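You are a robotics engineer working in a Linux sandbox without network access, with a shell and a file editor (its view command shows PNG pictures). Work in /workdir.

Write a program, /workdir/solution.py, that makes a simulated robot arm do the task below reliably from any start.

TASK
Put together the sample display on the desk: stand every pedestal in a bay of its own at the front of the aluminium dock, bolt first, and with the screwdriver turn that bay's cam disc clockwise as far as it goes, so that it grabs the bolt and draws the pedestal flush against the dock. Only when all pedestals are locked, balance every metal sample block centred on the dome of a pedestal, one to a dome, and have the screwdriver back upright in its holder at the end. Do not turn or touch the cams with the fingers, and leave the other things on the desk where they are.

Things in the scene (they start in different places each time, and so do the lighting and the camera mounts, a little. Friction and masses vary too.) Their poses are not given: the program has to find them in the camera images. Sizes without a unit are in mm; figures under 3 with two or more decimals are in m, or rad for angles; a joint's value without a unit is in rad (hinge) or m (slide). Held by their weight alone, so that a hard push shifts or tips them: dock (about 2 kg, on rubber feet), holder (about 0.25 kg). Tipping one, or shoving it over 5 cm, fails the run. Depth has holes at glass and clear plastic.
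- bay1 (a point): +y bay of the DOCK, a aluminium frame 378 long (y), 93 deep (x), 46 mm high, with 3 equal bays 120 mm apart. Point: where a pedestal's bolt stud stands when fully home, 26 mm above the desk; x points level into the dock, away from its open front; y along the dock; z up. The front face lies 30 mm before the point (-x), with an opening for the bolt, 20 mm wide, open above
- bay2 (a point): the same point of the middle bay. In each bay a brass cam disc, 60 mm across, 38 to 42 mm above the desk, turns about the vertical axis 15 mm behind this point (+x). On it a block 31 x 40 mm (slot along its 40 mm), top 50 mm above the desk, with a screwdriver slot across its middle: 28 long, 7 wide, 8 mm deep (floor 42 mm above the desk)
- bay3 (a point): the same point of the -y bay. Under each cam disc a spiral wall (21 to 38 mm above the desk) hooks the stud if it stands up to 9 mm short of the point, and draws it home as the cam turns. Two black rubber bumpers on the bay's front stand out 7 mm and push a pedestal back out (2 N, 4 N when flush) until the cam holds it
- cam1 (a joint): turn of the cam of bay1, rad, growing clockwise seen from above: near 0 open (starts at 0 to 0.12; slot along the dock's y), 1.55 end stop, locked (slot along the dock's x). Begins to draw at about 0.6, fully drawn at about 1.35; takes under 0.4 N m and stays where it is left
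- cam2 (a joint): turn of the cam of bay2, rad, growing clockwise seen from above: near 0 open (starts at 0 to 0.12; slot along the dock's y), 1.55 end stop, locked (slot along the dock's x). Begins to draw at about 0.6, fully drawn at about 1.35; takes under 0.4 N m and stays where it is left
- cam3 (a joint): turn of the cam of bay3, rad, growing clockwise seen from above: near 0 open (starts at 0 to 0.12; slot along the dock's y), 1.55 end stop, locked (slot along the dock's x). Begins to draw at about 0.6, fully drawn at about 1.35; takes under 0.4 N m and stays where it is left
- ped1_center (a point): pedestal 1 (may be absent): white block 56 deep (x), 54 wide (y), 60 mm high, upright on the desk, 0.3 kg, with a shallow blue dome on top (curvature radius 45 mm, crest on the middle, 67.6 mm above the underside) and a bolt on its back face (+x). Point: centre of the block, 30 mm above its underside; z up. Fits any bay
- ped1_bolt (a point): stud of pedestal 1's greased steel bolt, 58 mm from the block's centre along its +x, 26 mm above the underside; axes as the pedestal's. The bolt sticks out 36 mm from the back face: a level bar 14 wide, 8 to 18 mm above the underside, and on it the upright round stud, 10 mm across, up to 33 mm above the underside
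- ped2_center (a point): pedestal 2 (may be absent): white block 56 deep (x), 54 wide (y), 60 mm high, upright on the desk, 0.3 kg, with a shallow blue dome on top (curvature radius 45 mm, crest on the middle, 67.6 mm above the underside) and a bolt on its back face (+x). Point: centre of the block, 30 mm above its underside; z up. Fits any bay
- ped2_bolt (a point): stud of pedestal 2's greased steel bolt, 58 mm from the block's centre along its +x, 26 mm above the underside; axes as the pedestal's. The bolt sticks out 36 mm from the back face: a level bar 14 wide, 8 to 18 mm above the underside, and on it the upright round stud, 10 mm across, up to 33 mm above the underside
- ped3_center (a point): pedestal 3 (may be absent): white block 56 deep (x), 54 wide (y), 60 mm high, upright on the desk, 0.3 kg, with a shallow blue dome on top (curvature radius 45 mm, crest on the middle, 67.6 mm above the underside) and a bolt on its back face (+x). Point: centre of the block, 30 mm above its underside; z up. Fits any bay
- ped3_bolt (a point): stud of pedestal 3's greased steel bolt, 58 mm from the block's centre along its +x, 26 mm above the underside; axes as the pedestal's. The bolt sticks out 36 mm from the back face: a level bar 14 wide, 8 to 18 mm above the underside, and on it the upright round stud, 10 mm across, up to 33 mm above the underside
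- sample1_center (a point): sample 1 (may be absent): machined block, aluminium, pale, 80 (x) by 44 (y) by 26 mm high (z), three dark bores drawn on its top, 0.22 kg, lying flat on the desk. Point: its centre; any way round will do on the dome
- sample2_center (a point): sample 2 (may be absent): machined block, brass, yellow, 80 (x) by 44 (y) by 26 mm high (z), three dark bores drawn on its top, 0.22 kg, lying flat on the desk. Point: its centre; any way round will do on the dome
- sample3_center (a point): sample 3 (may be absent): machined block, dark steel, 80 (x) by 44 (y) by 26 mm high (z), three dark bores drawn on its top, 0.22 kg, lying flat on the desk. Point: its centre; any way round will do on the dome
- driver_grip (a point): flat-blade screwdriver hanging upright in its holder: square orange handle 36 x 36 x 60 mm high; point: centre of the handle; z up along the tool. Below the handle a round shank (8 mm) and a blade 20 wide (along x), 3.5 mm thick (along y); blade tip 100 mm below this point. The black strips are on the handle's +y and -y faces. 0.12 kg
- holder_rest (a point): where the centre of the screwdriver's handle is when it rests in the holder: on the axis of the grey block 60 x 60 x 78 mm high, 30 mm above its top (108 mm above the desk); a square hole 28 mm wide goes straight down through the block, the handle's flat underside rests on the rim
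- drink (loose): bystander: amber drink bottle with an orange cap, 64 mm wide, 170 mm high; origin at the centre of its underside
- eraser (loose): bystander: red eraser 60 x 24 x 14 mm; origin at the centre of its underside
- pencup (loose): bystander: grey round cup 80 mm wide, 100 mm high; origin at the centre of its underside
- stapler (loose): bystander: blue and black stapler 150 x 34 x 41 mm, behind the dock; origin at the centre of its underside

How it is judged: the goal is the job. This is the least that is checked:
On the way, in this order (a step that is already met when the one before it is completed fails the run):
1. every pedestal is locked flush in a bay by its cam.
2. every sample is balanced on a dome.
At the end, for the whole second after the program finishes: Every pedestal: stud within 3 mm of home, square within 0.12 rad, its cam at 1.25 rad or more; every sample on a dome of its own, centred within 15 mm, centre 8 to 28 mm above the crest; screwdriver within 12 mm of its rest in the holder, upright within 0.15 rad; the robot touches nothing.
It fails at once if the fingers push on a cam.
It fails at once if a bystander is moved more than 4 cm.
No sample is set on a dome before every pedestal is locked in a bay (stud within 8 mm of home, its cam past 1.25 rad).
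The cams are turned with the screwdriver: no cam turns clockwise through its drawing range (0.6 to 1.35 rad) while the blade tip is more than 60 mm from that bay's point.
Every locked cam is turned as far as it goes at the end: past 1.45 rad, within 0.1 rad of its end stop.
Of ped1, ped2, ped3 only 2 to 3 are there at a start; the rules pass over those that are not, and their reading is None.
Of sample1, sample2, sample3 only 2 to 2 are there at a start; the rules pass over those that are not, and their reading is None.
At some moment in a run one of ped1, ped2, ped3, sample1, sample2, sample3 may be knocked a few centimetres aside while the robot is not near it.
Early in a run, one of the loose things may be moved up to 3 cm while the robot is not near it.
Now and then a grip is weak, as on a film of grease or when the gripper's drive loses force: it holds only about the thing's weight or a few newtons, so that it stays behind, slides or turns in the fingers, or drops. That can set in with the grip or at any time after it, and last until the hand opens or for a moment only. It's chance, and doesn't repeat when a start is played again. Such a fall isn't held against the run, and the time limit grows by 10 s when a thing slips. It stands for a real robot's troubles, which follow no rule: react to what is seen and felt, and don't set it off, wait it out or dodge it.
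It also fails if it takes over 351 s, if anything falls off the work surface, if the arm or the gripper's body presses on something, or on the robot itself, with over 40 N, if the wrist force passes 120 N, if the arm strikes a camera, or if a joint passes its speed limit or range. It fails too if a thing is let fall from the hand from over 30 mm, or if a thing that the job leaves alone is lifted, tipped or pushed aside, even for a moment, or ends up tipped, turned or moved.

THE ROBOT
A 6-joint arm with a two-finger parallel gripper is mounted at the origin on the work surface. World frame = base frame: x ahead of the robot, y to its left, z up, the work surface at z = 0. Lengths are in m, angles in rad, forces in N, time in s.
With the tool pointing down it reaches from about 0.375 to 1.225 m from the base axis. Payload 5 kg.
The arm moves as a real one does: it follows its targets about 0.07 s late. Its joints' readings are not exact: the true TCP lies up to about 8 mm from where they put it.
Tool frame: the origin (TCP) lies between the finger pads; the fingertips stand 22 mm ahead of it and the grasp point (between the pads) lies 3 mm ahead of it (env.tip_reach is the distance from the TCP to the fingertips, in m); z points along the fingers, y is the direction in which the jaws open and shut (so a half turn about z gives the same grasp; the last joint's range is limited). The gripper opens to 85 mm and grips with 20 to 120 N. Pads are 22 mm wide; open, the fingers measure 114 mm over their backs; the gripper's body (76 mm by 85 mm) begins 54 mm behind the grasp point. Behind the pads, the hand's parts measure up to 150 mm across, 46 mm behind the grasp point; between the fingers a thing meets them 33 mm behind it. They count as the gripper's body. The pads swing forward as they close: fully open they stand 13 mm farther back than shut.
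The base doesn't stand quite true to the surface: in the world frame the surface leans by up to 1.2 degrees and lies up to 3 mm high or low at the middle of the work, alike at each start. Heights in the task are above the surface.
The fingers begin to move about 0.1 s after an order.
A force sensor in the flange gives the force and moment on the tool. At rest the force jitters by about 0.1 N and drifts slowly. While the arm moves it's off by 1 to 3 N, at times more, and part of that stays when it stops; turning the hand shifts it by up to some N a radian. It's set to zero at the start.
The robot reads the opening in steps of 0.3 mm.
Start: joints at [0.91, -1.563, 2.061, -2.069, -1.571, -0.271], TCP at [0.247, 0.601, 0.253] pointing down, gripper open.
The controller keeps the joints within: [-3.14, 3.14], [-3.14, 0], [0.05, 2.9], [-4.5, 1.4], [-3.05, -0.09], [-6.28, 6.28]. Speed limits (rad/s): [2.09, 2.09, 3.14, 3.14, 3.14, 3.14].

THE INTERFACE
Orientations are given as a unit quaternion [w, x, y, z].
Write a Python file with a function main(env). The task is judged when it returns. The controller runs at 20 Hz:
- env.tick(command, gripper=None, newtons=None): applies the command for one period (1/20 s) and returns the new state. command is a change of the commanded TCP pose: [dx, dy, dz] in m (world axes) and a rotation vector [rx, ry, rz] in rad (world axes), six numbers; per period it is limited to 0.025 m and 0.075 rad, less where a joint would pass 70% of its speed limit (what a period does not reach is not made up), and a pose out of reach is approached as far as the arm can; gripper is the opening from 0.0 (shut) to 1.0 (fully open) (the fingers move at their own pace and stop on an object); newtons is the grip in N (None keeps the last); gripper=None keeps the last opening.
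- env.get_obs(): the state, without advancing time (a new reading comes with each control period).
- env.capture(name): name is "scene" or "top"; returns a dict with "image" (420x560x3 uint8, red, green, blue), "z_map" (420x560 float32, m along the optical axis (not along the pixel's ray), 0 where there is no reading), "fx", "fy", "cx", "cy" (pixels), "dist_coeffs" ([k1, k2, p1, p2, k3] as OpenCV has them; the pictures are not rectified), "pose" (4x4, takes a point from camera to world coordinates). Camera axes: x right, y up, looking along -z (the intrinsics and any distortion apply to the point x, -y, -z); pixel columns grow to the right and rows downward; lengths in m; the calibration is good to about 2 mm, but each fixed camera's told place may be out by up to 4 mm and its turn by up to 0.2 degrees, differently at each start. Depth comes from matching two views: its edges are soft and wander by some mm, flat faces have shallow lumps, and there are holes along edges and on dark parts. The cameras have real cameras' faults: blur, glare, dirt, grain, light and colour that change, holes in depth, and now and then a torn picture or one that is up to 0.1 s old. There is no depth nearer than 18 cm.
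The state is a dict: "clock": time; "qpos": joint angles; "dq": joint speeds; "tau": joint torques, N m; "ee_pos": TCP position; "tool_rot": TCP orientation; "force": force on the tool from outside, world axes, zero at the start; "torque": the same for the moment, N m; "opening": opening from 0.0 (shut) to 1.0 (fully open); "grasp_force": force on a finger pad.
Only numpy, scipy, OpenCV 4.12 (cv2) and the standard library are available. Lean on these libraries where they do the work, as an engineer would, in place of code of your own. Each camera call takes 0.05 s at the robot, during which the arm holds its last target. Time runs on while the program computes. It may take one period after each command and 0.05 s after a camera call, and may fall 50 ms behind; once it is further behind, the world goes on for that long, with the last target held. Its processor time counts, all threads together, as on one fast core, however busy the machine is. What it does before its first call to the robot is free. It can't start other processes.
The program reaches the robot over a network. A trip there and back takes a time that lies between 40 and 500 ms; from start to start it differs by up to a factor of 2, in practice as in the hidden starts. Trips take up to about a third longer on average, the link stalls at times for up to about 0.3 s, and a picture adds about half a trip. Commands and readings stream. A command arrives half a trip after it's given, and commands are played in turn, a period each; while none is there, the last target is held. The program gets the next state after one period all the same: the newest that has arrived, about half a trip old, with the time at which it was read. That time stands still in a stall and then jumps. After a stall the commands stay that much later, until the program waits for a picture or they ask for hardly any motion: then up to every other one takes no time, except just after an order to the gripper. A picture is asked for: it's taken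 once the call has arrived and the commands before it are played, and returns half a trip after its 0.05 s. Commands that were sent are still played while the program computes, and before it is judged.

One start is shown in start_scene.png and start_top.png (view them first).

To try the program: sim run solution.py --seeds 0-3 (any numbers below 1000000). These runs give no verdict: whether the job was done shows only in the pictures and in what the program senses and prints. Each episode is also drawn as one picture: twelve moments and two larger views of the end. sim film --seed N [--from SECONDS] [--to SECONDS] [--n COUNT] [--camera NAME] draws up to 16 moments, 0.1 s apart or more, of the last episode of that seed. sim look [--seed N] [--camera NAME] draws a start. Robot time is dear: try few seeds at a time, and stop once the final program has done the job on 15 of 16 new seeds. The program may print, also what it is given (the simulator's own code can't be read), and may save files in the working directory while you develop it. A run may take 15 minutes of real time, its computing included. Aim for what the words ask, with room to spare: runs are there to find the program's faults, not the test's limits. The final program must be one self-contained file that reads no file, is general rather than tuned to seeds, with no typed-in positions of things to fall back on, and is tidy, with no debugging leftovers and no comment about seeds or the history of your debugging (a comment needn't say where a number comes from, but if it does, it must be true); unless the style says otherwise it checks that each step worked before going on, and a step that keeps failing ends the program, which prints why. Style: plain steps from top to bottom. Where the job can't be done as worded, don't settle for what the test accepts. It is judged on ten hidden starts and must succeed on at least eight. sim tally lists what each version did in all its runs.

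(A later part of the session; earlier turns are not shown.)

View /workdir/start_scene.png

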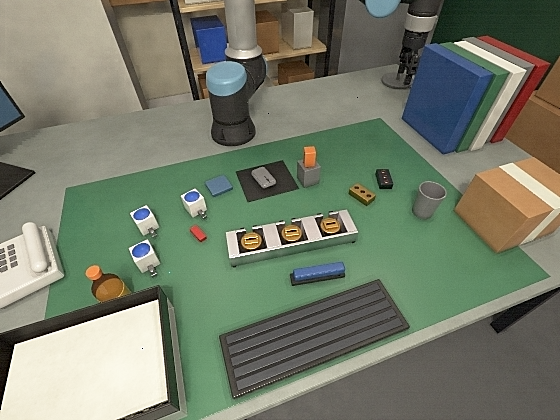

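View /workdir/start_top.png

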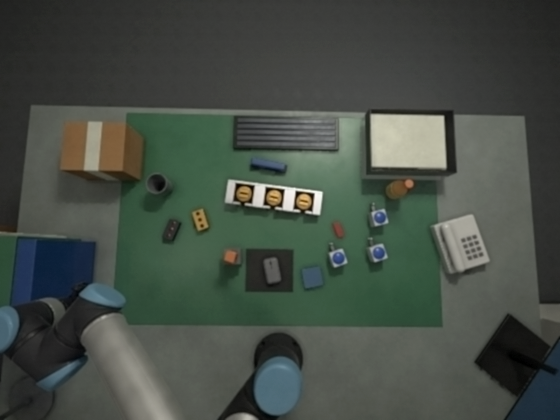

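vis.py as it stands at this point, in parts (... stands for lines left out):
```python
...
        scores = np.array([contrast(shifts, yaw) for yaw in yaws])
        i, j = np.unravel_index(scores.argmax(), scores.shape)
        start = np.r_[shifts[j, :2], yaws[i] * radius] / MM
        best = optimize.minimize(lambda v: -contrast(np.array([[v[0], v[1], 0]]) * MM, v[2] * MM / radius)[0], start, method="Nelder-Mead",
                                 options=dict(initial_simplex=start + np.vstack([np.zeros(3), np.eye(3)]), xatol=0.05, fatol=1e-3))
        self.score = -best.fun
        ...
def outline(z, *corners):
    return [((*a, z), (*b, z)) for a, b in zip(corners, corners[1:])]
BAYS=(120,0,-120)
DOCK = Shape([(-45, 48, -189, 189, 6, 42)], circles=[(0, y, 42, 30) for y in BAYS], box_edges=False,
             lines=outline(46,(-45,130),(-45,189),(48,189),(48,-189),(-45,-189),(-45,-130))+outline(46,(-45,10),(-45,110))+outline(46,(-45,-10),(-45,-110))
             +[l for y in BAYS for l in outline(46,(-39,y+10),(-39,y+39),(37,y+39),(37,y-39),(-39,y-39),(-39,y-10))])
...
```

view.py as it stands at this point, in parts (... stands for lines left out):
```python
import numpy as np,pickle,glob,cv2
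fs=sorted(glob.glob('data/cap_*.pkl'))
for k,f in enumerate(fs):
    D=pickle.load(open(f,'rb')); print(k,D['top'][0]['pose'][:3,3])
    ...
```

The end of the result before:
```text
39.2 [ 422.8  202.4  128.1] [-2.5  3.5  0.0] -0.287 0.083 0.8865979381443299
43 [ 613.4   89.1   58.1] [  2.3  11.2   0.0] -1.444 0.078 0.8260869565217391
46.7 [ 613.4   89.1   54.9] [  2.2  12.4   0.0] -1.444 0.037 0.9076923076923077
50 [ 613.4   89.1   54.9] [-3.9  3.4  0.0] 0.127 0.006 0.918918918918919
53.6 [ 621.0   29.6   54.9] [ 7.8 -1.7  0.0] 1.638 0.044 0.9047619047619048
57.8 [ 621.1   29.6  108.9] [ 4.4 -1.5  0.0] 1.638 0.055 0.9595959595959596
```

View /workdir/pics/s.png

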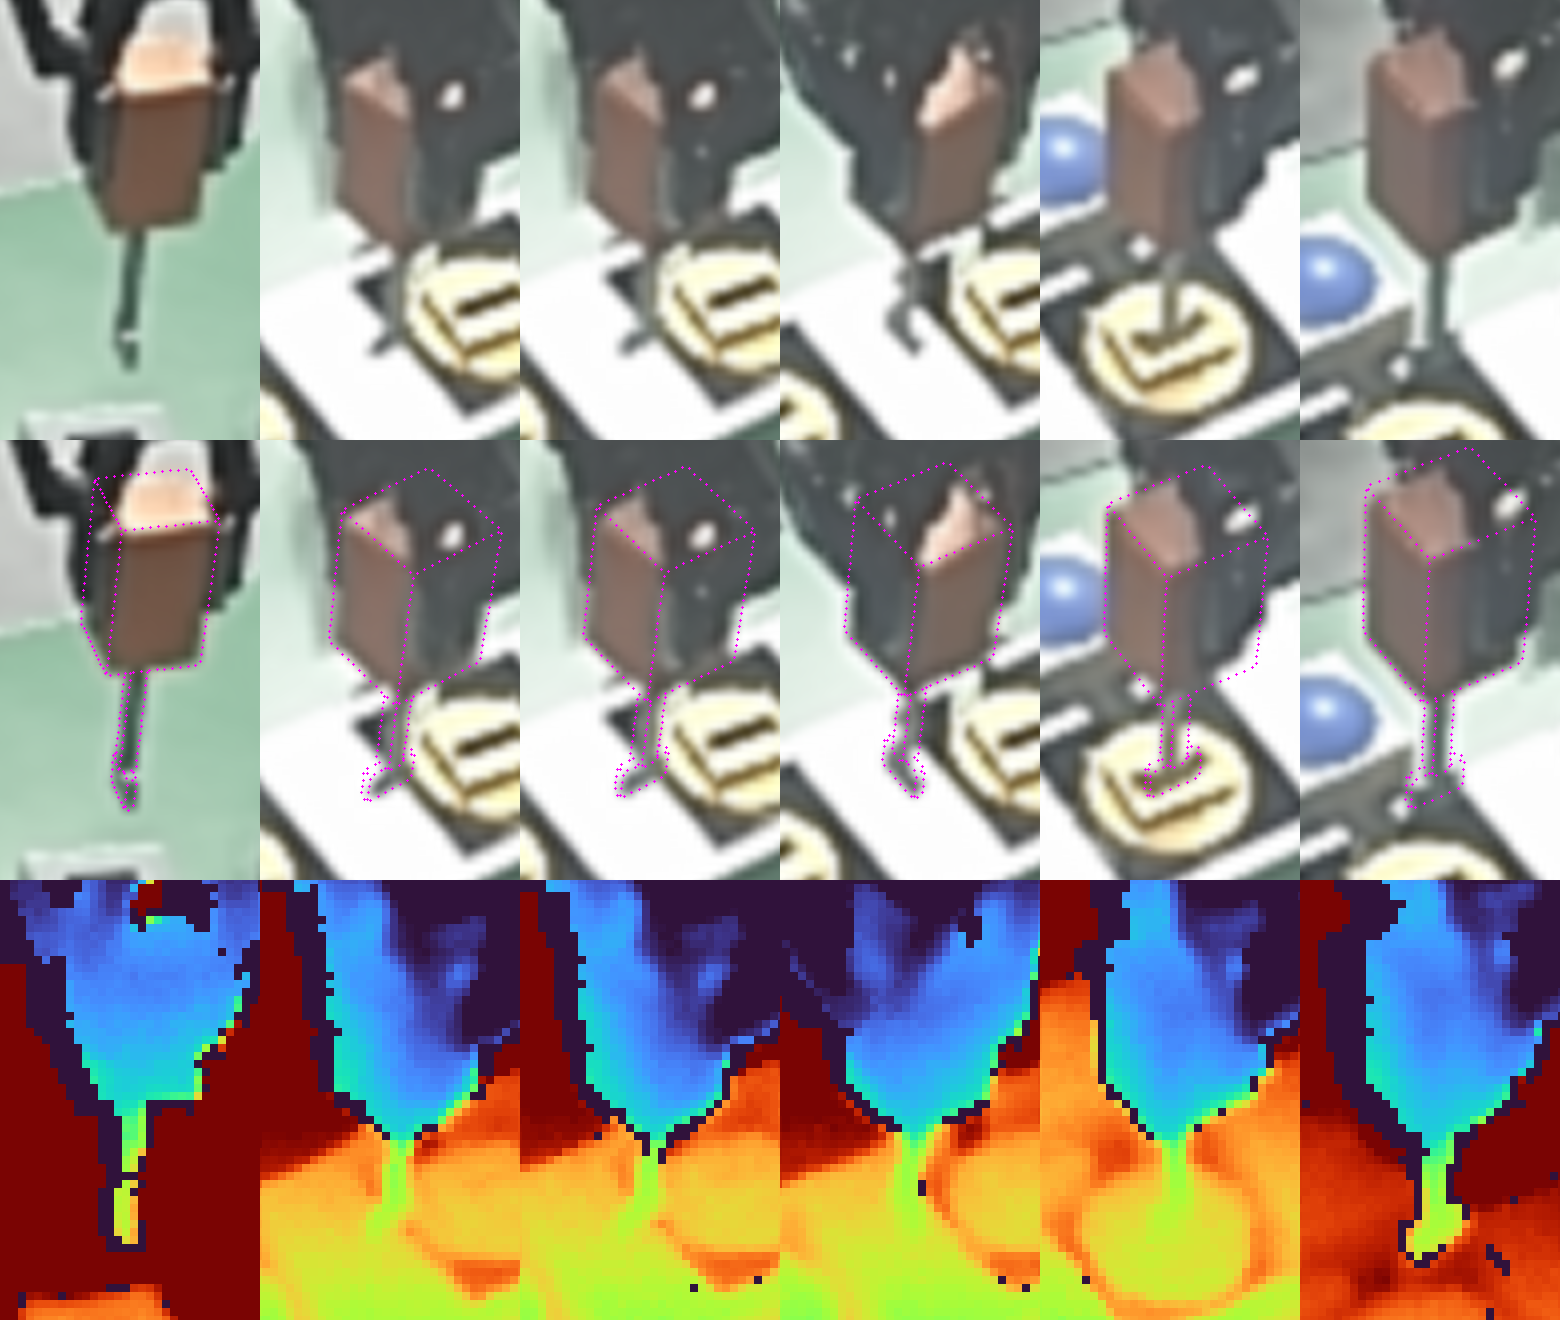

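```bash
cd /workdir; cat > solution.py <<'E'
"""Lock the pedestals in the dock with the screwdriver, then balance the samples on their domes.

Things are found in the scene camera's depth and pinned down on its colour edges. All poses are in the
desk frame: the desk as that camera sees it, with z = 0 on the surface. Contacts are made by feel.
"""
import itertools
from dataclasses import dataclass

import cv2
import numpy as np
from scipy import ndimage, optimize
from scipy.spatial.transform import Rotation

cv2.setNumThreads(1)

MM = 0.001
PERIOD = 0.05
X, Y, Z, ROLL, PITCH, YAW = range(6)
DOWN = np.array([0.0, 0.0, -1.0])

STROKE = 85 * MM
HIGH = 250 * MM                     # hand height that clears everything and leaves the camera's view free
BAYS = (120 * MM, 0.0, -120 * MM)   # dock frame: origin on the desk under the middle cam, x into the dock
FLUSH = -73 * MM                    # dock x of a locked pedestal's centre
BUMPER = 7 * MM
DOCK_TOP, CAM_TOP, SLOT_FLOOR = 46 * MM, 50 * MM, 42 * MM
END_STOP = 1.55
BLADE_PLAY = 0.18                   # turn of the blade from the middle of the slot to its walls
CREST = 67.6 * MM
HOLDER_TOP, TIP_AT_REST = 78 * MM, 8 * MM
SAMPLE_COUNT = 2


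class Trouble(Exception):
    """A step did not work; it may be tried again."""


class GiveUp(Exception):
    """The job cannot go on."""


# ---------------------------------------------------------------- geometry

def wrap(angle, period=2 * np.pi):
    return (angle + period / 2) % period - period / 2


@dataclass
class Pose:
    p: np.ndarray
    R: np.ndarray

    @staticmethod
    def of(x=0.0, y=0.0, z=0.0, roll=0.0, pitch=0.0, yaw=0.0):
        return Pose(np.array([x, y, z], float), Rotation.from_euler("xyz", [roll, pitch, yaw]).as_matrix())

    def __matmul__(self, other):
        return Pose(self.place(other.p), self.R @ other.R)

    @property
    def inverse(self):
        return Pose(-self.p @ self.R, self.R.T)

    @property
    def yaw(self):
        return np.arctan2(self.R[1, 0], self.R[0, 0])

    def place(self, points):
        return points @ self.R.T + self.p

    def local(self, points):
        return (points - self.p) @ self.R

    def at(self, *offsets, **named):
        """This pose moved along and about its own axes."""
        return self @ Pose.of(*offsets, **named)

    def shifted(self, vector):
        return Pose(self.p + vector, self.R)

    def height(self, z):
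        return Pose(np.r_[self.p[:2], z], self.R)

    def turn_to(self, other):
        return Rotation.from_matrix(other.R @ self.R.T).as_rotvec()

    def towards(self, other, share):
        turn = Rotation.from_rotvec(share * self.turn_to(other)).as_matrix()
        return Pose(self.p + share * (other.p - self.p), turn @ self.R)

    def apart(self, other):
        return np.linalg.norm((other.p - self.p)[:2])

    def facing(self, yaw, period=np.pi):
        """Of this pose's turns by multiples of the period, the one nearest to the yaw."""
        return self.at(yaw=yaw + wrap(self.yaw - yaw, period) - self.yaw)


def outline(z, *corners):
    return [((*a, z), (*b, z)) for a, b in zip(corners, corners[1:])]


def box_edges(box):
    corners = list(itertools.product(box[0:2], box[2:4], box[4:6]))
    return [(a, b) for a, b in itertools.combinations(corners, 2) if np.count_nonzero(np.subtract(a, b)) == 1]


class Shape:
    """Points on the faces and edges of a thing, given in mm as boxes (x0, x1, y0, y1, z0, z1),
    lines (the boxes' edges unless given) and level circles (x, y, z, radius)."""

    def __init__(self, boxes, lines=None, circles=()):
        self.boxes = np.reshape(boxes, (-1, 3, 2)) * MM
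        faces, edges, tangents = [], [], []
        for box, axis, side in itertools.product(np.reshape(boxes, (-1, 3, 2)), range(3), range(2)):
            spans = [np.linspace(lo, hi, max(1, int((hi - lo) / 9)) + 2)[1:-1] for lo, hi in box]
            spans[axis] = [box[axis, side]]
            faces += itertools.product(*spans)
        for a, b in np.array(lines or [edge for box in boxes for edge in box_edges(box)], float):
            length = np.linalg.norm(b - a)
            points = np.linspace(a, b, max(1, int(length / 3)) + 2)[1:-1]
            edges += list(points)
            tangents += [(b - a) / length] * len(points)
        for x, y, z, radius in circles:
            for angle in np.arange(0, 2 * np.pi, 2 / radius):
                edges.append((x + radius * np.cos(angle), y + radius * np.sin(angle), z))
                tangents.append((-np.sin(angle), np.cos(angle), 0))
        self.faces, self.edges, self.tangents = np.array(faces) * MM, np.array(edges) * MM, np.array(tangents)

    def in_sight(self, points, eye):
        """Which of the points the shape itself does not hide from the eye."""
        hits = (self.boxes - points[:, None, :, None]) / (eye - points)[:, None, :, None]
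        enter, leave = hits.min(3).max(2), hits.max(3).min(2)
        return ~(leave > np.maximum(enter, 0) + 2e-4).any(1)


DOCK = Shape([(-45, 48, -189, 189, 6, 44)],
             outline(46, (-45, 189), (48, 189), (48, -189), (-45, -189))
             + [line for y in (120, 0, -120)
                for line in outline(46, (-39, y + 39), (37, y + 39), (37, y - 39), (-39, y - 39))],
             [(0, y, 42.01 + 2, 30) for y in (120, 0, -120)][:0])
DOCK = Shape([(-45, 48, -189, 189, 6, 42)],
             outline(46, (-45, 189), (48, 189), (48, -189), (-45, -189))
             + [line for y in (120, 0, -120)
                for line in outline(46, (-39, y + 39), (37, y + 39), (37, y - 39), (-39, y - 39))],
             [(0, y, 42, 30) for y in (120, 0, -120)])
PEDESTAL = Shape([(-28, 28, -27, 27, 0, 60), (28, 64, -7, 7, 8, 18)], circles=[(0, 0, 60, 25)])
PEDESTAL_TOP = Shape([(-28, 28, -27, 27, 46, 60)], outline(60, (-28, -27), (28, -27), (28, 27), (-28, 27), (-28, -27)),
                     [(0, 0, 60, 25)])
SAMPLE = Shape([(-40, 40, -22, 22, 0, 26)])
HOLDER = Shape([(-30, 30, -30, 30, 0, 78)])
HANDLE = Shape([(-18, 18, -18, 18, 70, 130)])
DRIVER = Shape([(-18, 18, -18, 18, 70, 130), (-3, 3, -3, 3, 14, 70), (-10, 10, -1.75, 1.75, 0, 14)])
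SHUT_TIPS = Shape([(-11, 11, -7, 7, 0, 25)])
HAND_BOXES = np.reshape([(-15, 15, -57, 57, -22, 0), (-20, 20, -75, 75, 25, 50), (-45, 45, -50, 50, 50, 150)],
                        (-1, 3, 2)) * MM


@dataclass
class Kind:
    """How a kind of thing is held. A thing's origin is the middle of its underside, or the blade's tip."""
    name: str
    shape: Shape
    width: float
    grip_height: float
    newtons: float


PEDESTALS = Kind("pedestal", PEDESTAL, 54 * MM, 47 * MM, 50)
SAMPLES = Kind("sample", SAMPLE, 44 * MM, 23 * MM, 40)
SCREWDRIVER = Kind("screwdriver", DRIVER, 36 * MM, 106 * MM, 90)


# ---------------------------------------------------------------- seeing

class View:
    """A few pictures from the scene camera, merged."""

    def __init__(self, env, desk, count=2):
        shots = [env.capture("scene") for _ in range(count)]
        first = shots[0]
        self.focal, self.centre = np.array([first["fx"], first["fy"]]), np.array([first["cx"], first["cy"]])
        self.camera = desk.inverse @ Pose(first["pose"][:3, 3], first["pose"][:3, :3])
        self.image = cv2.GaussianBlur(np.mean([s["image"] for s in shots], 0, "f4"), (0, 0), 0.6)
        depths = np.array([s["z_map"] for s in shots])
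        self.depth = (depths.sum(0) / np.where(depths.any(0), (depths > 0).sum(0), np.nan)).astype("f4")

    def project(self, points):
        q = self.camera.local(points)
        return self.centre + self.focal * q[..., :2] * [1, -1] / -q[..., 2:], -q[..., 2]

    @staticmethod
    def read(picture, pixels, how=cv2.INTER_LINEAR):
        values = cv2.remap(picture, pixels.reshape(-1, *pixels.shape[-2:]).astype("f4"), None, how)
        return values.reshape(pixels.shape[:-1] + picture.shape[2:])

    def colour(self, points):
        return self.read(self.image, self.project(points)[0])

    def gap(self, points):
        """How far behind each point the camera sees a surface."""
        pixels, depth = self.project(points)
        return self.read(self.depth, pixels, cv2.INTER_NEAREST) - depth

    def cloud(self, zoom=1):
        depth = cv2.resize(np.where(np.hypot(*np.gradient(self.depth)) < 25 * MM, self.depth, np.nan),
                           None, fx=zoom, fy=zoom)
        v, u = np.nonzero(depth > 0)
        rays = ((np.c_[u, v] + 0.5) / zoom - 0.5 - self.centre) / self.focal * [1, -1]
        return self.camera.place(np.c_[rays, -np.ones(len(u))] * depth[v, u, None])

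    def support(self, shape, pose):
        """The share of the shape's unhidden surface that the depth confirms."""
        gap = self.gap(pose.place(shape.faces[shape.in_sight(shape.faces, pose.local(self.camera.p))]))
        on, behind = np.sum(abs(gap) < 10 * MM), np.sum(gap >= 10 * MM)
        return on / max(on + behind, 0.3 * len(gap))

    def fit(self, shape, guess, ranges, pivot=Pose.of()):
        """The pose that best matches edges and depth, within the ranges {axis: (low, high)} around the guess.
        Turns are about the pivot, a pose in the shape's frame."""
        eye = guess.local(self.camera.p)
        seen = shape.in_sight(shape.edges, eye) & ~(self.gap(guess.place(shape.edges)) < -30 * MM)
        if seen.sum() < 10:
            return guess
        edges, faces = shape.edges[seen], shape.faces[shape.in_sight(shape.faces, eye)]
        along = np.subtract(*self.project(guess.place(np.array([edges + MM * shape.tangents[seen], edges])))[0])
        across = 0.6 * along[:, ::-1] * [1, -1] / np.linalg.norm(along, axis=1, keepdims=True)
        axes, (low, high) = list(ranges), np.array(list(ranges.values()), float).T
        radius = np.linalg.norm(pivot.local(edges), axis=1).max()
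        step = np.array([2 * MM if axis <= Z else 3 * MM / radius for axis in axes])

        def moved(points, values):
            full = np.zeros((len(values), 6))
            full[:, axes] = values
            turns = Rotation.from_euler("xyz", full[:, 3:]).as_matrix()
            return (guess @ pivot).place(pivot.local(points) @ turns.transpose(0, 2, 1) + full[:, None, :3])

        def score(values, depth_weight):
            pixels = self.project(moved(edges, values))[0]
            contrast = np.linalg.norm(self.read(self.image, pixels + across) - self.read(self.image, pixels - across), axis=2)
            match = np.nan_to_num(np.exp(-(self.gap(moved(faces, values)) / (6 * MM)) ** 2))
            return np.sqrt(contrast + 5).mean(1) + depth_weight * match.mean(1)

        spans = [np.linspace(lo, hi, int(np.ceil((hi - lo) / s)) + 1) for lo, hi, s in zip(low, high, step)]
        grid = np.array(list(itertools.product(*spans)))
        start = grid[score(grid, 4).argmax()] / step
        best = optimize.minimize(lambda v: -score(v[None] * step, 4 if Z in axes else 0)[0], start, method="Nelder-Mead",
                                 options=dict(initial_simplex=np.vstack([start, start + 0.4 * np.eye(len(axes))]),
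                                              xatol=0.03, fatol=0.003))
        full = np.zeros(6)
        full[axes] = best.x * step
        return guess @ pivot @ Pose.of(*full) @ pivot.inverse


def level(reach, swing=0.0):
    """Search ranges for a thing that stays level."""
    ranges = {X: (-reach, reach), Y: (-reach, reach)}
    return {**ranges, YAW: (-swing, swing)} if swing else ranges


class Relief:
    """A height map of the desk."""
    CELL, CORNER, SIZE = 3 * MM, np.array([0.2, -0.7]), (270, 467)

    def __init__(self, view):
        points = view.cloud(zoom=2)
        cells = ((points[:, :2] - self.CORNER) / self.CELL).round().astype(int)
        keep = ((cells >= 0) & (cells < self.SIZE)).all(1) & (points[:, 2] < HIGH - 50 * MM)
        height = np.zeros(self.SIZE, "f4")
        np.maximum.at(height, tuple(cells[keep].T), points[keep, 2].astype("f4"))
        self.height = cv2.medianBlur(height, 3)
        raised = np.argwhere(self.height[::2, ::2] > 6 * MM) * 2
        self.points = np.c_[raised * self.CELL + self.CORNER, self.height[tuple(raised.T)]]

    def patches(self, low, high, length, width, slack, bridge=1):
        """Poses, x along the longer side, of the patches of about this size whose tops lie between two heights."""
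        mask = ndimage.binary_opening((self.height > low * MM) & (self.height < high * MM), np.ones((2, 2)))
        mask = ndimage.binary_closing(mask, np.ones((bridge, bridge)))
        found = []
        for contour in cv2.findContours(mask.astype("u1"), cv2.RETR_EXTERNAL, cv2.CHAIN_APPROX_SIMPLE)[0]:
            corners = cv2.boxPoints(cv2.minAreaRect(contour[:, 0, ::-1].copy())) * self.CELL + self.CORNER
            short, long = sorted(np.diff(corners[:3], axis=0), key=np.linalg.norm)
            if (abs((np.linalg.norm([long, short], axis=1) + self.CELL) / MM - [length, width]) < slack).all():
                found.append(Pose.of(*corners.mean(0), yaw=wrap(np.arctan2(long[1], long[0]), np.pi)))
        return found

    def inside(self, pose, x, y):
        """Heights of the raised points within x and y of the pose."""
        local = pose.local(self.points)
        return self.points[(abs(local[:, 0]) < x) & (abs(local[:, 1]) < y), 2]

    def route(self, kind, start, goal, floor):
        """Waypoints that carry a thing from start to goal, low but clear of everything else."""
        own = abs(start.local(self.points)[:, :2] - [5 * MM, 0]) < [50 * MM, 42 * MM]
        points = self.points[~own.all(1) & (np.linalg.norm(self.points - start.towards(goal, 0.5).p, axis=1) < 0.45)]
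        boxes = np.vstack([kind.shape.boxes, HAND_BOXES + [[0], [0], [kind.grip_height]]])

        def height_needed(a, b):
            needed = floor
            for share in np.linspace(0, 1, int(a.apart(b) / 0.025) + 2):
                local = a.towards(b, share).height(0).local(points)
                for (x0, x1), (y0, y1), (z0, _) in boxes + np.array([-12, 12]) * MM:
                    under = (local[:, 0] > x0) & (local[:, 0] < x1) & (local[:, 1] > y0) & (local[:, 1] < y1)
                    needed = max(needed, local[under, 2].max(initial=0) - z0 + 3 * MM)
            return needed

        middle = start.towards(goal, 0.5)
        sideways = np.cross(DOWN, goal.p - start.p) / max(start.apart(goal), MM)
        options = []
        for detour in (0, 0.05, -0.05, 0.1, -0.1):
            via = middle.shifted(detour * sideways)
            z = max(height_needed(start, via), height_needed(via, goal))
            options.append((z + 0.3 * abs(detour), [pose.height(z) for pose in ([start, via, goal] if detour else [start, goal])]))
        return min(options, key=lambda option: option[0])[1]


def find_desk(env):
    """The desk frame in the world, from the plane that most depth points within the arm's reach lie on."""
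    points = View(env, Pose.of(), 3).cloud()[::3]
    points = points[(abs(points[:, 2]) < 0.025) & (np.linalg.norm(points, axis=1) < 0.85) & (points[:, 0] > 0.3)]
    basis, near = np.c_[points[:, :2], np.ones(len(points))], np.ones(len(points), bool)
    for limit in (8, 5, 3, 3, 3):
        plane = np.linalg.lstsq(basis[near], points[near, 2], rcond=None)[0]
        near = abs(basis @ plane - points[:, 2]) < limit * MM
    return Pose.of(z=plane[2], roll=plane[1], pitch=-plane[0])


def find_dock(view, relief):
    for patch in relief.patches(36, 55, 382, 102, slack=25, bridge=7):
        dock = view.fit(DOCK, patch.at(yaw=np.pi / 2).facing(0), level(6 * MM, 0.02))
        if view.support(DOCK, dock) > 0.55:
            return dock
    raise Trouble("the dock is not to be seen")


def bay_of(dock, pedestal):
    """The bay that the pedestal's bolt is in, or None."""
    x, y, _ = dock.local(pedestal.at(60 * MM).p)
    return next((bay for bay in BAYS if -45 * MM < x < 0 and abs(y - bay) < 12 * MM), None)


def shortfall(dock, pedestal):
    """How far the pedestal stands short of flush."""
    return FLUSH - dock.local(pedestal.p)[0]


def find_pedestals(view, relief, dock):
    found = []
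    for patch in relief.patches(53, 75, 56, 54, slack=14):
        top = view.fit(PEDESTAL_TOP, patch, level(8 * MM, 0.3))
        dome = view.colour(top.place(np.array([(x, y, 66) for x in (-9, 0, 9) for y in (-9, 0, 9)]) * MM))
        if np.median(dome[:, 2] / (dome[:, 0] + 1)) < 1.1 or view.support(PEDESTAL_TOP, top) < 0.6:
            continue
        docked = top.facing(dock.yaw, np.pi / 2)
        turns = [top.at(yaw=quarter * np.pi / 2) for quarter in range(4)]
        free = max(turns, key=lambda pose: bolt_evidence(view, pose))
        if bay_of(dock, docked) is not None and abs(wrap(docked.yaw - dock.yaw)) < 0.3:
            found.append(view.fit(PEDESTAL_TOP, docked, level(2 * MM, 0.03)))
        else:
            found.append(view.fit(PEDESTAL, free, level(2 * MM, 0.08)))
    return found


def bolt_evidence(view, pedestal):
    """Near 1 if a bolt is seen where this pose has it, near -1 if the desk is, 0 if that place is hidden."""
    gap = view.gap(pedestal.place(np.array([(x, y, 18) for x in range(36, 62, 4) for y in (-2, 2)]) * MM))
    return np.mean(abs(gap + 3 * MM) < 14 * MM) - np.mean(gap > 14 * MM)


def find_samples(view, relief):
    """Samples lying on the desk, the best match first."""
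    found = []
    for patch in relief.patches(19, 34, 83, 49, slack=13):
        sample = view.fit(SAMPLE, patch, level(6 * MM, 0.2))
        top = np.median(relief.inside(sample, 25 * MM, 12 * MM))
        print("  sample?", sample.p / MM, top / MM, view.support(SAMPLE, sample))
        if abs(top - 26 * MM) < 3.5 * MM and view.support(SAMPLE, sample) > 0.7:
            found.append((abs(top - 26 * MM), sample))
    return [sample for _, sample in sorted(found, key=lambda entry: entry[0])]


def find_driver(view, relief):
    """The screwdriver resting in its holder."""
    for patch in relief.patches(122, 150, 34, 32, slack=16):
        driver = view.fit(HANDLE, patch.height(TIP_AT_REST), level(9 * MM, np.pi / 4))
        to_camera = view.camera.p - driver.p
        driver = driver.facing(np.arctan2(to_camera[1], to_camera[0]), np.pi / 2)
        face = view.colour(driver.place(np.array([[(18, y, z) for z in range(85, 116, 5)] for y in (-13, 0, 13)]) * MM))
        left, middle, right = np.median(face[..., 0] - face[..., 2], axis=1)
        print("  driver?", driver.p / MM, left, middle, right, view.support(HANDLE, driver))
        if max(left, right) > 10 and view.support(HANDLE, driver) > 0.6:
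            has_strip = middle < 0.5 * max(left, right)
            return driver.at(yaw=np.pi / 2 * has_strip).facing(0)
    raise Trouble("the screwdriver is not to be seen in its holder")


def find_holder(view, driver):
    holder = view.fit(HOLDER, driver.height(0), level(10 * MM, np.pi / 4))
    if view.support(HOLDER, holder) < 0.6:
        raise Trouble("the holder is not to be seen")
    return holder


def slot_pose(dock, bay, angle):
    return dock.at(0, bay, yaw=np.pi / 2 - angle)


def cam_angle(view, dock, bay):
    """The cam's turn, from the direction in which its top is darkest."""
    angles = np.arange(-0.5, 2.1, 0.01)
    slot = np.array([(x, y, 50) for x in np.linspace(-12, 12, 17) for y in (-2, 0, 2)]) * MM
    brightness = view.colour(np.array([slot_pose(dock, bay, angle).place(slot) for angle in angles])).mean((1, 2))
    return angles[ndimage.gaussian_filter1d(brightness, 8).argmin()]


# ---------------------------------------------------------------- moving and feeling

class Arm:
    """Moves the held thing's frame, or the hand's (the TCP, with z up the fingers) when nothing is held."""
    FLIP = np.diag([1.0, -1.0, -1.0])

    def __init__(self, env, desk):
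        self.env, self.desk, self.state = env, desk, env.get_obs()
        self.offset = np.zeros(3)       # where the camera sees the hand, less where the joints put it
        self.kind, self.load, self.width = None, Pose.of(), None
        self.hand = self.measured

    @property
    def pose(self):
        return self.hand @ self.load

    @property
    def measured(self):
        R = Rotation.from_quat(np.roll(self.state["tool_rot"], -1)).as_matrix() @ self.FLIP
        return (self.desk.inverse @ Pose(self.state["ee_pos"], R)).shifted(self.offset) @ self.load

    @property
    def opening(self):
        return self.state["opening"] * STROKE

    @property
    def wrench(self):
        """Force and twist on the held thing. The sideways force is taken from the wrist moment, which is steadier."""
        moment, lever = self.state["torque"] @ self.desk.R, 0.22 - self.load.p[2]
        return np.array([-moment[1] / lever, moment[0] / lever, (self.state["force"] @ self.desk.R)[2], moment[2]])

    def correct(self, error):
        self.offset = self.offset + error
        self.hand = self.hand.shifted(error)

    def step(self, pose, opening=None, newtons=None):
        hand = pose @ self.load.inverse
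        command = np.r_[self.desk.R @ (hand.p - self.hand.p), self.desk.R @ self.hand.turn_to(hand)]
        self.state = self.env.tick(command, None if opening is None else opening / STROKE, newtons)
        self.hand = hand
        if self.kind and self.opening < self.width - 8 * MM:
            name = self.kind.name
            self.kind, self.load = None, Pose.of()
            raise Trouble(f"the {name} slipped out of the fingers")

    def rest(self, ticks=4):
        """Wait for the arm to stand still; returns the mean wrench."""
        still = []
        for _ in range(40):
            clock = self.state["clock"]
            self.step(self.pose)
            if abs(self.state["dq"]).max() > 0.012:
                still = []
            elif self.state["clock"] > clock:
                still.append(self.wrench)
            if len(still) >= ticks:
                break
        return np.mean(still[-3:] or [self.wrench], 0)

    def move(self, goal, speed=0.35):
        start = self.pose
        distance, angle = np.linalg.norm(goal.p - start.p), np.linalg.norm(start.turn_to(goal))
        seconds = max(np.pi / 2 * distance / speed, np.pi / 2 * angle / 1.1, np.sqrt(4 * distance), np.sqrt(angle), 0.1)
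        for phase in np.linspace(0, np.pi, int(np.ceil(seconds / PERIOD)) + 1)[1:]:
            self.step(start.towards(goal, (1 - np.cos(phase)) / 2))

    def reach(self, goal):
        """Move through free space and make sure that the arm got there."""
        for _ in range(3):
            self.move(goal)
            self.rest()
            if np.linalg.norm(self.measured.p - goal.p) < 2 * MM and np.linalg.norm(self.measured.turn_to(goal)) < 0.01:
                return
            self.hand = self.measured @ self.load.inverse
        raise Trouble(f"the arm does not reach {goal.p.round(3)}")

    def feel(self, direction, distance, speed=7 * MM, newtons=4.0):
        """Creep until something resists and stop there, just touching. Returns whether anything did."""
        free = self.rest()[:3]
        start, origin, gone = self.pose, self.measured.p, 0.0
        for _ in range(int(3 * distance / speed / PERIOD) + 20):
            arrived = (self.measured.p - origin) @ direction
            if (free - self.wrench[:3]) @ direction > newtons:
                if (free - self.rest(2)[:3]) @ direction > 0.7 * newtons:
                    self.move(start.shifted(arrived * direction))
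                    return True
            elif arrived > distance - 0.3 * MM:
                break
            gone = max(gone, min(gone + speed * PERIOD, distance, arrived + 0.25 * speed))
            self.step(start.shifted(gone * direction))
        return False

    def jaws(self, opening, speed=0.15, newtons=20):
        for value in np.linspace(self.opening, opening, int(abs(opening - self.opening) / speed / PERIOD) + 2)[1:]:
            self.step(self.pose, value, newtons)
        self.rest(6)

    def grip(self, kind, thing):
        """Close gently on the thing, then squeeze."""
        self.jaws(kind.width - 5 * MM, speed=0.04)
        self.step(self.pose, 0.0, kind.newtons)
        self.rest(7)
        if abs(self.opening - kind.width) > 4 * MM:
            raise Trouble(f"the fingers closed to {self.opening / MM:.0f} mm on a {kind.name}")
        self.kind, self.width, self.load = kind, self.opening, self.hand.inverse @ thing

    def release(self):
        self.kind, self.load = None, Pose.of()
        self.jaws(min(self.opening + 5 * MM, STROKE), speed=0.02, newtons=None)
        self.jaws(min(self.opening + 12 * MM, STROKE))

    def rise(self):
        self.move(self.pose.height(max(HIGH, self.pose.p[2])))

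    def look(self, count=2):
        self.rest(3)
        return View(self.env, self.desk, count)


# ---------------------------------------------------------------- handling things

def survey(arm):
    """Lift the empty hand out of the way and look at the whole desk."""
    arm.rise()
    view = arm.look(3)
    return view, Relief(view)


def pick(arm, kind, thing):
    """Grip a thing from above, after a last look at it from close by."""
    top = kind.shape.boxes[:, 2].max()
    grip = Pose.of(z=kind.grip_height)
    hover = (thing @ grip).height(thing.p[2] + top + 45 * MM)
    arm.move(hover.height(arm.pose.p[2]))
    arm.jaws(min(kind.width + 26 * MM, STROKE))
    arm.reach(hover)
    if arm.look(1).support(HANDLE if kind is SCREWDRIVER else kind.shape, thing) < 0.6:
        raise Trouble(f"the {kind.name} is no longer where it was")
    arm.move(thing @ grip, speed=0.12)
    arm.grip(kind, thing)


def check_hold(arm):
    """See how the thing sits in the fingers and keep that. A thing that has slid or swung is trouble."""
    kind, view = arm.kind, arm.look()
    pads = Pose.of(z=kind.grip_height)
    loose = view.fit(kind.shape, arm.pose, {X: (-6 * MM, 6 * MM), Z: (-6 * MM, 4 * MM), PITCH: (-0.12, 0.12)}, pads)
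    change = arm.pose.inverse @ loose
    print("  hold", kind.name, change.p / MM, "pitch %.3f" % change.R[0, 2], "%.2f" % view.support(kind.shape, loose), arm.state["grasp_force"])
    if abs(change.p[2]) < 4 * MM and abs(change.R[0, 2]) < 0.1 and view.support(kind.shape, loose) > 0.7:
        seen = view.fit(kind.shape, arm.pose, level(6 * MM))
        print("  seen", arm.pose.local(seen.p) / MM)
        return arm.pose.local(seen.p)
    loose = view.fit(kind.shape, arm.pose, {X: (-10 * MM, 10 * MM), Z: (-30 * MM, 6 * MM), PITCH: (-0.6, 0.6)}, pads)
    if view.support(kind.shape, loose) > 0.6:
        arm.load = arm.hand.inverse @ loose
    raise Trouble(f"the {kind.name} has slid in the fingers")


def carry(arm, route):
    for waypoint in route[:-1]:
        arm.move(waypoint, speed=0.25)
    arm.move(route[-1], speed=0.25)
    arm.reach(route[-1])


def put_down(arm, place):
    """Stand the held thing on the desk at a free place."""
    arm.move(place.height(arm.pose.p[2]), speed=0.2)
    arm.feel(DOWN, arm.pose.p[2] + 10 * MM, speed=14 * MM, newtons=2.5)
    arm.release()


# ---------------------------------------------------------------- the steps

def calibrate_hand(arm):
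    """Touch the desk before the dock with the shut fingertips and look at them, to tie the arm to the camera."""
    view, relief = survey(arm)
    spot = find_dock(view, relief).at(-95 * MM)
    if len(relief.inside(spot, 28 * MM, 30 * MM)):
        raise Trouble("the desk before the dock is not free")
    tips = arm.env.tip_reach
    arm.step(arm.pose, 0.0, 20)
    arm.move(spot.height(HIGH))
    arm.reach(spot.height(tips + 18 * MM))
    if not arm.feel(DOWN, 36 * MM, speed=9 * MM):
        raise Trouble("the fingertips did not find the desk")
    arm.correct((arm.pose.p[2] - tips) * DOWN)
    arm.reach(arm.pose.height(tips + 30 * MM))
    view, expected = arm.look(3), arm.pose.at(z=-tips)
    seen = view.fit(SHUT_TIPS, expected, level(16 * MM))
    arm.correct(seen.p - expected.p)
    print("  offset", arm.offset / MM, view.support(SHUT_TIPS, seen))


def is_seated(dock, pedestal):
    return bay_of(dock, pedestal) is not None and shortfall(dock, pedestal) < BUMPER + 2.5 * MM


def is_flush(dock, pedestal):
    return bay_of(dock, pedestal) is not None and shortfall(dock, pedestal) < 3 * MM


def lower_into_bay(arm, entry):
    """Lower the bolt into the bay's opening from above; if it lands on the wall, try to either side."""
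    above = DOCK_TOP - 8 * MM + 4 * MM
    for sideways in (0, 2.5, -2.5, 5, -5):
        arm.move(entry.at(0, sideways * MM, above), speed=0.1)
        if not arm.feel(DOWN, 9 * MM):
            arm.move(arm.pose.height(5 * MM), speed=0.06)
            return
        print("  on wall", arm.pose.p / MM)
        arm.move(arm.pose.height(above))
    raise Trouble("the bolt does not go into the opening")


def push_home(arm, dock):
    """Push the pedestal flush, then ease off until the bumpers barely press, so they do not throw it back."""
    if not arm.feel(DOWN, 10 * MM):
        raise Trouble("the pedestal did not touch the desk")
    print("  desk at", arm.pose.p[2] / MM)
    arm.move(arm.pose.at(z=1.5 * MM))
    inwards = dock.R[:, 0]
    flush = arm.feel(inwards, shortfall(dock, arm.pose) + 5 * MM, speed=10 * MM, newtons=8)
    print("  pushed", flush, shortfall(dock, arm.pose) / MM)
    if not flush or shortfall(dock, arm.pose) > 4 * MM:
        raise Trouble("the pedestal did not come flush")
    arm.move(arm.pose.shifted(-(BUMPER - 0.7 * MM) * inwards))
    arm.feel(DOWN, 4 * MM, speed=4 * MM, newtons=2.5)


def seat_pedestal(arm, relief, dock, pedestal, bay):
    pick(arm, PEDESTALS, pedestal.facing(pedestal.yaw))
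    entry = dock.at(FLUSH - 27 * MM, bay)
    place = pedestal
    try:
        if bay_of(dock, pedestal) is None:
            route = relief.route(PEDESTALS, pedestal, entry, floor=48 * MM)
            print("  route", [w.p / MM for w in route])
            arm.move(pedestal.height(15 * MM), speed=0.1)
            check_hold(arm)
            carry(arm, route)
            arm.load = arm.load.at(*check_hold(arm))
            lower_into_bay(arm, entry)
        else:
            arm.move(pedestal.height(2 * MM))
            arm.move(dock.at(FLUSH - shortfall(dock, pedestal), bay, 2 * MM))
        place = None
        push_home(arm, dock)
        arm.release()
    except Trouble:
        if arm.kind:
            put_down(arm, place or arm.pose)
        raise


def seat_pedestals(arm, count, holder):
    """Stand one more pedestal in a bay. Returns whether all of them already are."""
    view, relief = survey(arm)
    dock = find_dock(view, relief)
    pedestals = find_pedestals(view, relief, dock)
    print("  peds", [(dock.local(p.p) / MM, round(p.yaw - dock.yaw, 3)) for p in pedestals], [round(cam_angle(view, dock, b), 2) for b in BAYS])
    if len(pedestals) < count:
        raise Trouble(f"only {len(pedestals)} of {count} pedestals are to be seen standing")
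    waiting = [pedestal for pedestal in pedestals if not is_seated(dock, pedestal)]
    if not waiting:
        return True
    pedestal = min(waiting, key=dock.apart)
    bay = bay_of(dock, pedestal)
    if bay is None:
        taken = [bay_of(dock, other) for other in pedestals]
        roomy = sorted((bay for bay in BAYS if bay not in taken), key=lambda bay: -holder.apart(dock.at(FLUSH, bay)))
        bay = max(roomy[:taken.count(None)], key=lambda bay: pedestal.apart(dock.at(FLUSH, bay)))
    seat_pedestal(arm, relief, dock, pedestal, bay)
    return False


def enter_slot(arm, slot):
    """Tap the blade on and around the slot's expected place until it sinks in."""
    for along, across in itertools.product((0, 5, -5), (0, 2.4, -2.4, 4.8, -4.8)):
        arm.move(slot.at(along * MM, across * MM, CAM_TOP + 2 * MM), speed=0.08)
        touched = arm.feel(DOWN, 8.5 * MM, speed=6 * MM, newtons=3)
        print("  tap", along, across, touched, arm.pose.p[2] / MM)
        if arm.pose.p[2] < CAM_TOP - 4 * MM:
            return
        arm.move(arm.pose.height(CAM_TOP + 2 * MM))
    raise Trouble("the blade does not find the slot")


def turn_cam(arm, sweep):
    """Turn the blade clockwise by the sweep, or until the cam resists, giving way to sideways forces.
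    Returns the turn made and whether the cam resisted."""
    free, sense = arm.rest(), np.sign(sweep)
    start, turned, stopped = arm.pose.yaw, 0.0, False
    while turned < abs(sweep) and not stopped:
        felt = arm.wrench - free
        if np.linalg.norm(felt[:3]) > 30:
            break
        stopped = sense * felt[3] > 0.6
        lead = turned - sense * wrap(start - arm.measured.yaw)
        rate = 0.0 if stopped or lead > 0.12 else 0.45 if turned < abs(sweep) - 0.5 else 0.2
        turned += rate * PERIOD
        give = np.r_[np.clip(0.4 * MM * felt[:2], -4 * MM, 4 * MM), 0] * PERIOD
        arm.step(arm.pose.shifted(give).at(yaw=-sense * rate * PERIOD))
    reached = wrap(start - arm.measured.yaw)
    print("  turned %.3f %.3f" % (turned, reached), stopped, arm.rest() - free)
    arm.move(arm.pose.at(yaw=sense * (turned - abs(reached) + BLADE_PLAY)))
    return reached, stopped


def work_cam(arm, dock, bay, angle, target):
    """Put the blade in a cam's slot, turn it towards the target angle and lift the blade out again."""
    slot = slot_pose(dock, bay, angle)
    arm.move(slot.height(arm.pose.p[2]), speed=0.25)
    check_hold(arm)
    enter_slot(arm, slot)
    sweep = target - angle
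    reached, stopped = turn_cam(arm, sweep + np.sign(sweep) * (BLADE_PLAY + 0.25))
    print("  centre", slot.local(arm.pose.p) / MM)
    arm.move(arm.pose.height(CAM_TOP + 12 * MM), speed=0.06)
    return stopped and abs(reached) > abs(sweep)


def return_driver(arm, holder):
    """Hang the screwdriver in its holder, the blade along the hole's diagonal, where it has most room."""
    rest = holder.at(yaw=np.pi / 4).facing(0, np.pi / 2)
    clear = HOLDER_TOP + 14 * MM
    arm.move(arm.pose.height(max(clear, arm.pose.p[2])))
    arm.move(rest.height(arm.pose.p[2]), speed=0.25)
    arm.reach(rest.height(clear))
    try:
        check_hold(arm)
    except Trouble as trouble:
        if not arm.kind:
            raise
        print(trouble)
    for x, y in ((0, 0), (6, 0), (-6, 0), (0, 6), (0, -6)):
        arm.move(rest.at(x * MM, y * MM, HOLDER_TOP + 6 * MM), speed=0.1)
        if not arm.feel(DOWN, 14 * MM, speed=10 * MM, newtons=3):
            arm.move(arm.pose.height(TIP_AT_REST + 25 * MM), speed=0.08)
            arm.move(rest.height(TIP_AT_REST + 7 * MM), speed=0.05)
            arm.feel(DOWN, 14 * MM, newtons=3)
            print("  rest at", arm.pose.p[2] / MM)
            arm.release()
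            return
        arm.move(arm.pose.height(HOLDER_TOP + 6 * MM))
    raise GiveUp("the blade does not go into the holder")


def lock_cams(arm, count, locked):
    """Turn the cams of the seated pedestals that are not yet locked, and hang the screwdriver up again."""
    view, relief = survey(arm)
    dock, driver = find_dock(view, relief), find_driver(view, relief)
    holder = find_holder(view, driver)
    pedestals = {bay_of(dock, pedestal): pedestal for pedestal in find_pedestals(view, relief, dock)}
    angles = {bay: cam_angle(view, dock, bay) for bay in BAYS}
    print("  state", {b: (dock.local(p.p) / MM, round(p.yaw - dock.yaw, 3)) for b, p in pedestals.items()}, [round(a, 2) for a in angles.values()], holder.p / MM)
    bays = [bay for bay in BAYS if bay in pedestals and not (bay in locked and angles[bay] > 1.35)]
    if not bays:
        return True
    pick(arm, SCREWDRIVER, driver)
    try:
        arm.move(driver.height(HOLDER_TOP + 12 * MM), speed=0.12)
        arm.load = arm.load.at(check_hold(arm)[X])
        plate = slot_pose(dock, np.sign(bays[0] + MM) * 60 * MM, 0)
        arm.move(plate.height(arm.pose.p[2]), speed=0.25)
        arm.reach(plate.height(DOCK_TOP + 6 * MM))
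        if not arm.feel(DOWN, 12 * MM, newtons=3):
            raise Trouble("the blade did not touch the dock")
        print("  plate", arm.pose.p[2] / MM)
        arm.load = arm.load.at(z=DOCK_TOP - arm.pose.p[2])
        arm.move(arm.pose.height(CAM_TOP + 12 * MM))
        for bay in bays:
            if work_cam(arm, dock, bay, angles[bay], END_STOP):
                locked.add(bay)
    finally:
        if arm.kind:
            return_driver(arm, holder)
    return False


def balance_sample(arm, relief, sample, dome):
    sample = sample.facing(dome.yaw)
    pick(arm, SAMPLES, sample)
    try:
        route = relief.route(SAMPLES, sample, dome, floor=CREST + 12 * MM)
        print("  route", [w.p / MM for w in route])
        arm.move(sample.height(15 * MM), speed=0.1)
        check_hold(arm)
        carry(arm, route)
        arm.reach(dome.at(z=12 * MM))
        arm.load = arm.load.at(*check_hold(arm) / 2)
        arm.move(dome.at(z=5 * MM))
        if not arm.feel(DOWN, 10 * MM, speed=4 * MM, newtons=2.5):
            raise Trouble("the sample did not touch the dome")
        print("  dome at", arm.pose.p[2] / MM)
        arm.release()
    except Trouble:
        if arm.kind:
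            carry(arm, [arm.pose.height(route[-1].p[2])] + route[::-1])
            put_down(arm, sample)
        raise


def balance_samples(arm, domes):
    """Put one more sample on a dome. Returns whether all of them already are."""
    view, relief = survey(arm)
    free = []
    for dome in domes:
        sample = view.fit(SAMPLE, dome, {**level(6 * MM), PITCH: (-0.2, 0.2)})
        print("  on dome", dome.local(sample.p) / MM, "%.3f" % (dome.inverse @ sample).R[0, 2], view.support(SAMPLE, sample))
        if view.support(SAMPLE, sample) < 0.7:
            free.append(dome)
    if len(domes) - len(free) >= SAMPLE_COUNT:
        return True
    samples = find_samples(view, relief)[:SAMPLE_COUNT - len(domes) + len(free)]
    if not samples:
        raise Trouble("a sample is not to be seen lying on the desk")
    sample = samples[0]
    balance_sample(arm, relief, sample, sorted(free, key=sample.apart)[min(len(samples), len(free)) - 1])
    return False


def repeat(step, tries=4):
    """Run a step until it returns something other than False; give up if it keeps going wrong."""
    for _ in range(3 * tries):
        try:
            result = step()
            if result is not False:
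                return result
        except Trouble as trouble:
            print("trouble:", trouble)
            tries -= 1
            if not tries:
                raise GiveUp(trouble)
    raise GiveUp("a step does not come to an end")


def take_stock(arm):
    view, relief = survey(arm)
    dock = find_dock(view, relief)
    find_samples(view, relief)
    return dock, find_pedestals(view, relief, dock), find_holder(view, find_driver(view, relief))


def main(env):
    try:
        arm = Arm(env, find_desk(env))
        dock, pedestals, holder = repeat(lambda: take_stock(arm))
        count, locked = len(pedestals), set()
        repeat(lambda: calibrate_hand(arm))
        repeat(lambda: seat_pedestals(arm, count, holder))
        repeat(lambda: lock_cams(arm, count, locked))
        dock, pedestals, holder = repeat(lambda: take_stock(arm))
        domes = [Pose.of(*pedestal.p[:2], CREST, yaw=dock.yaw) for pedestal in pedestals]
        repeat(lambda: balance_samples(arm, domes))
        print("done")
    except GiveUp as reason:
        print("gave up:", reason)
E
python3 - <<'E'
s=open('/workdir/solution.py').read()
i=s.index("DOCK = Shape([(-45, 48, -189, 189, 6, 44)]"); j=s.index("DOCK = Shape([(-45, 48, -189, 189, 6, 42)]")
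open('/workdir/solution.py','w').write(s[:i]+s[j:])
E
cat > t4.py <<'E'
import pickle,glob,time,itertools,numpy as np
from solution import *
np.set_printoptions(precision=1,suppress=True,linewidth=200)
class Fake:
    def __init__(s,L): s.it=itertools.cycle(L)
    def capture(s,n): return next(s.it)
if __name__=='__main__':
  for f in sorted(glob.glob('data/cap_*.pkl')):
    e=Fake(pickle.load(open(f,'rb'))['scene']); t=[time.process_time()]; T=lambda:t.append(time.process_time())
    desk=find_desk(e);T(); v=View(e,desk,3); r=Relief(v);T(); d=find_dock(v,r);T(); P=find_pedestals(v,r,d);T(); S=find_samples(v,r);T(); dr=find_driver(v,r);T(); h=find_holder(v,dr);T(); A=[cam_angle(v,d,b) for b in BAYS];T()
    rt=r.route(PEDESTALS,P[0],d.at(-.1,0),.048);T()
    for n,L in(('dock',[d]),('ped',P),('s',S),('dr',[dr,h])): print(n,[(p.p[:2]*1e3,'%.3f'%p.yaw) for p in L])
    print(np.round(A,2).tolist(),(np.diff(t)*1e3).round(),[w.p*1e3 for w in rt]);print()
E
OMP_NUM_THREADS=1 OPENBLAS_NUM_THREADS=1 python3 t4.py | sed 's/array//g'
```

```text
  sample? [497.  431.4   0. ] 24.69329722225666 0.9642857142857143
  sample? [393.5 348.3   0. ] 25.25528986006975 0.9818181818181818
  driver? [420.8 204.    8. ] 28.466805 33.757454 25.00042 0.875
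dock [(([618.5,  31.2]), '0.127')]
ped [(([ 402.9, -382.6]), '-0.040'), (([ 377. , -229.2]), '-0.090')]
s [(([393.5, 348.3]), '-0.020'), (([497. , 431.4]), '0.013')]
dr [(([420.8, 204. ]), '-0.292'), (([420.1, 204.3]), '-0.293')]
[0.1, 0.07, 0.04] [ 619. 6834.   64.  159.   66.  442. 2613.   28.   42.] [([ 402.9, -382.6,   52.6]), ([ 509.2, -196. ,   52.6]), ([519.3,  18.5,  52.6])]

  sample? [530.8 336.    0. ] 25.013556703925133 1.0
  sample? [393.4 318.4   0. ] 26.416745968163013 0.9107142857142857
  driver? [428.2 184.7   8. ] 145.1741 157.34007 95.9669 0.9206349206349206
dock [(([595.8, -22. ]), '0.023')]
ped [(([ 538.1, -380.2]), '-0.341'), (([ 404.3, -381.1]), '0.031'), (([ 365. , -229.7]), '0.451')]
s [(([393.4, 318.4]), '-0.114'), (([530.8, 336. ]), '-0.160')]
dr [(([428.2, 184.7]), '0.153'), (([428.4, 184.5]), '-0.113')]
[0.08, 0.08, 0.11] [  65.  228.   58.  255.   82.  292. 2845.   27.   41.] [([ 538.1, -380.2,   59.9]), ([495.8, -24.3,  59.9])]

  sample? [538.8 327.2   0. ] 24.783656001091003 0.9821428571428571
  sample? [396.2 321.    0. ] 24.677690118551254 0.9821428571428571
  driver? [ 944.4 -353.1    8. ] 0.0 1.7164612 0.07296753 0.6721311475409836
  driver? [412.7 200.6   8. ] 49.09527 54.16504 41.066757 0.9516129032258065
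dock [(([621.1, -20.3]), '-0.137')]
ped [(([ 397., -356.]), '0.227'), (([ 391.5, -212.7]), '-0.486')]
s [(([538.8, 327.2]), '0.413'), (([396.2, 321. ]), '0.161')]
dr [(([412.7, 200.6]), '-0.187'), (([412.8, 200.3]), '-0.026')]
[0.02, 0.08, 0.04] [  45.  429.   63.  152.   61. 1569. 1916.   26.   43.] [([ 397. , -356. ,   54.4]), ([ 506.6, -198.2,   54.4]), ([522. ,  -6.6,  54.4])]

  sample? [515.2 434.8   0. ] 26.04489028453827 1.0
  sample? [388.8 336.    0. ] 26.494073681533337 1.0
  driver? [422.5 209.9   8. ] 48.53813 39.829853 103.161964 0.9375
dock [(([603.9, -14.9]), '-0.115')]
ped [(([ 537.2, -373.5]), '-0.337'), (([ 391.9, -362.1]), '-0.429')]
s [(([515.2, 434.8]), '-0.256'), (([388.8, 336. ]), '-0.031')]
dr [(([422.5, 209.9]), '0.336'), (([422.7, 210.1]), '0.023')]
[0.13, 0.06, 0.06] [  45. 8297.   71.  176.  112.  463.  525.   28.   42.] [([ 537.2, -373.5,   62.2]), ([504.5,  -3.4,  62.2])]

  sample? [524.7 440.6   0. ] 24.939402006566525 0.9821428571428571
  sample? [400.1 348.8   0. ] 24.33570008724928 1.0
  driver? [400.6 189.2   8. ] 61.919804 62.027977 42.232185 0.921875
dock [(([634.1,  -0.8]), '-0.117')]
ped [(([ 533.6, -370.6]), '-0.022'), (([ 403.2, -368.9]), '-0.139'), (([ 380.2, -231.7]), '-0.325')]
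s [(([524.7, 440.6]), '0.144'), (([400.1, 348.8]), '-0.004')]
dr [(([400.6, 189.2]), '-0.069'), (([400.4, 189.5]), '-0.027')]
[0.07, 0.03, 0.05] [  42.  335.   67.  266.   60. 5766. 1327.   27.   43.] [([ 533.6, -370.6,   60.9]), ([534.8,  10.9,  60.9])]

  sample? [522.  328.5   0. ] 26.119939982891083 1.0
  sample? [383.9 339.    0. ] 26.67851187288761 1.0
  driver? [397.7 181.5   8. ] 65.33509 73.55527 62.310856 0.9682539682539683
dock [(([631.7,  19.5]), '-0.058')]
ped [(([ 539.3, -361.7]), '0.349'), (([ 386.7, -356.6]), '-0.484'), (([ 364.1, -233.1]), '-0.278')]
s [(([522. , 328.5]), '0.168'), (([383.9, 339. ]), '0.339')]
dr [(([397.7, 181.5]), '-0.093'), (([397.2, 182.6]), '0.193')]
[0.12, 0.02, 0.04] [ 36. 384.  63. 229.  68. 245. 978.  29.  46.] [([ 539.3, -361.7,   59.3]), ([531.8,  25.3,  59.3])]
```

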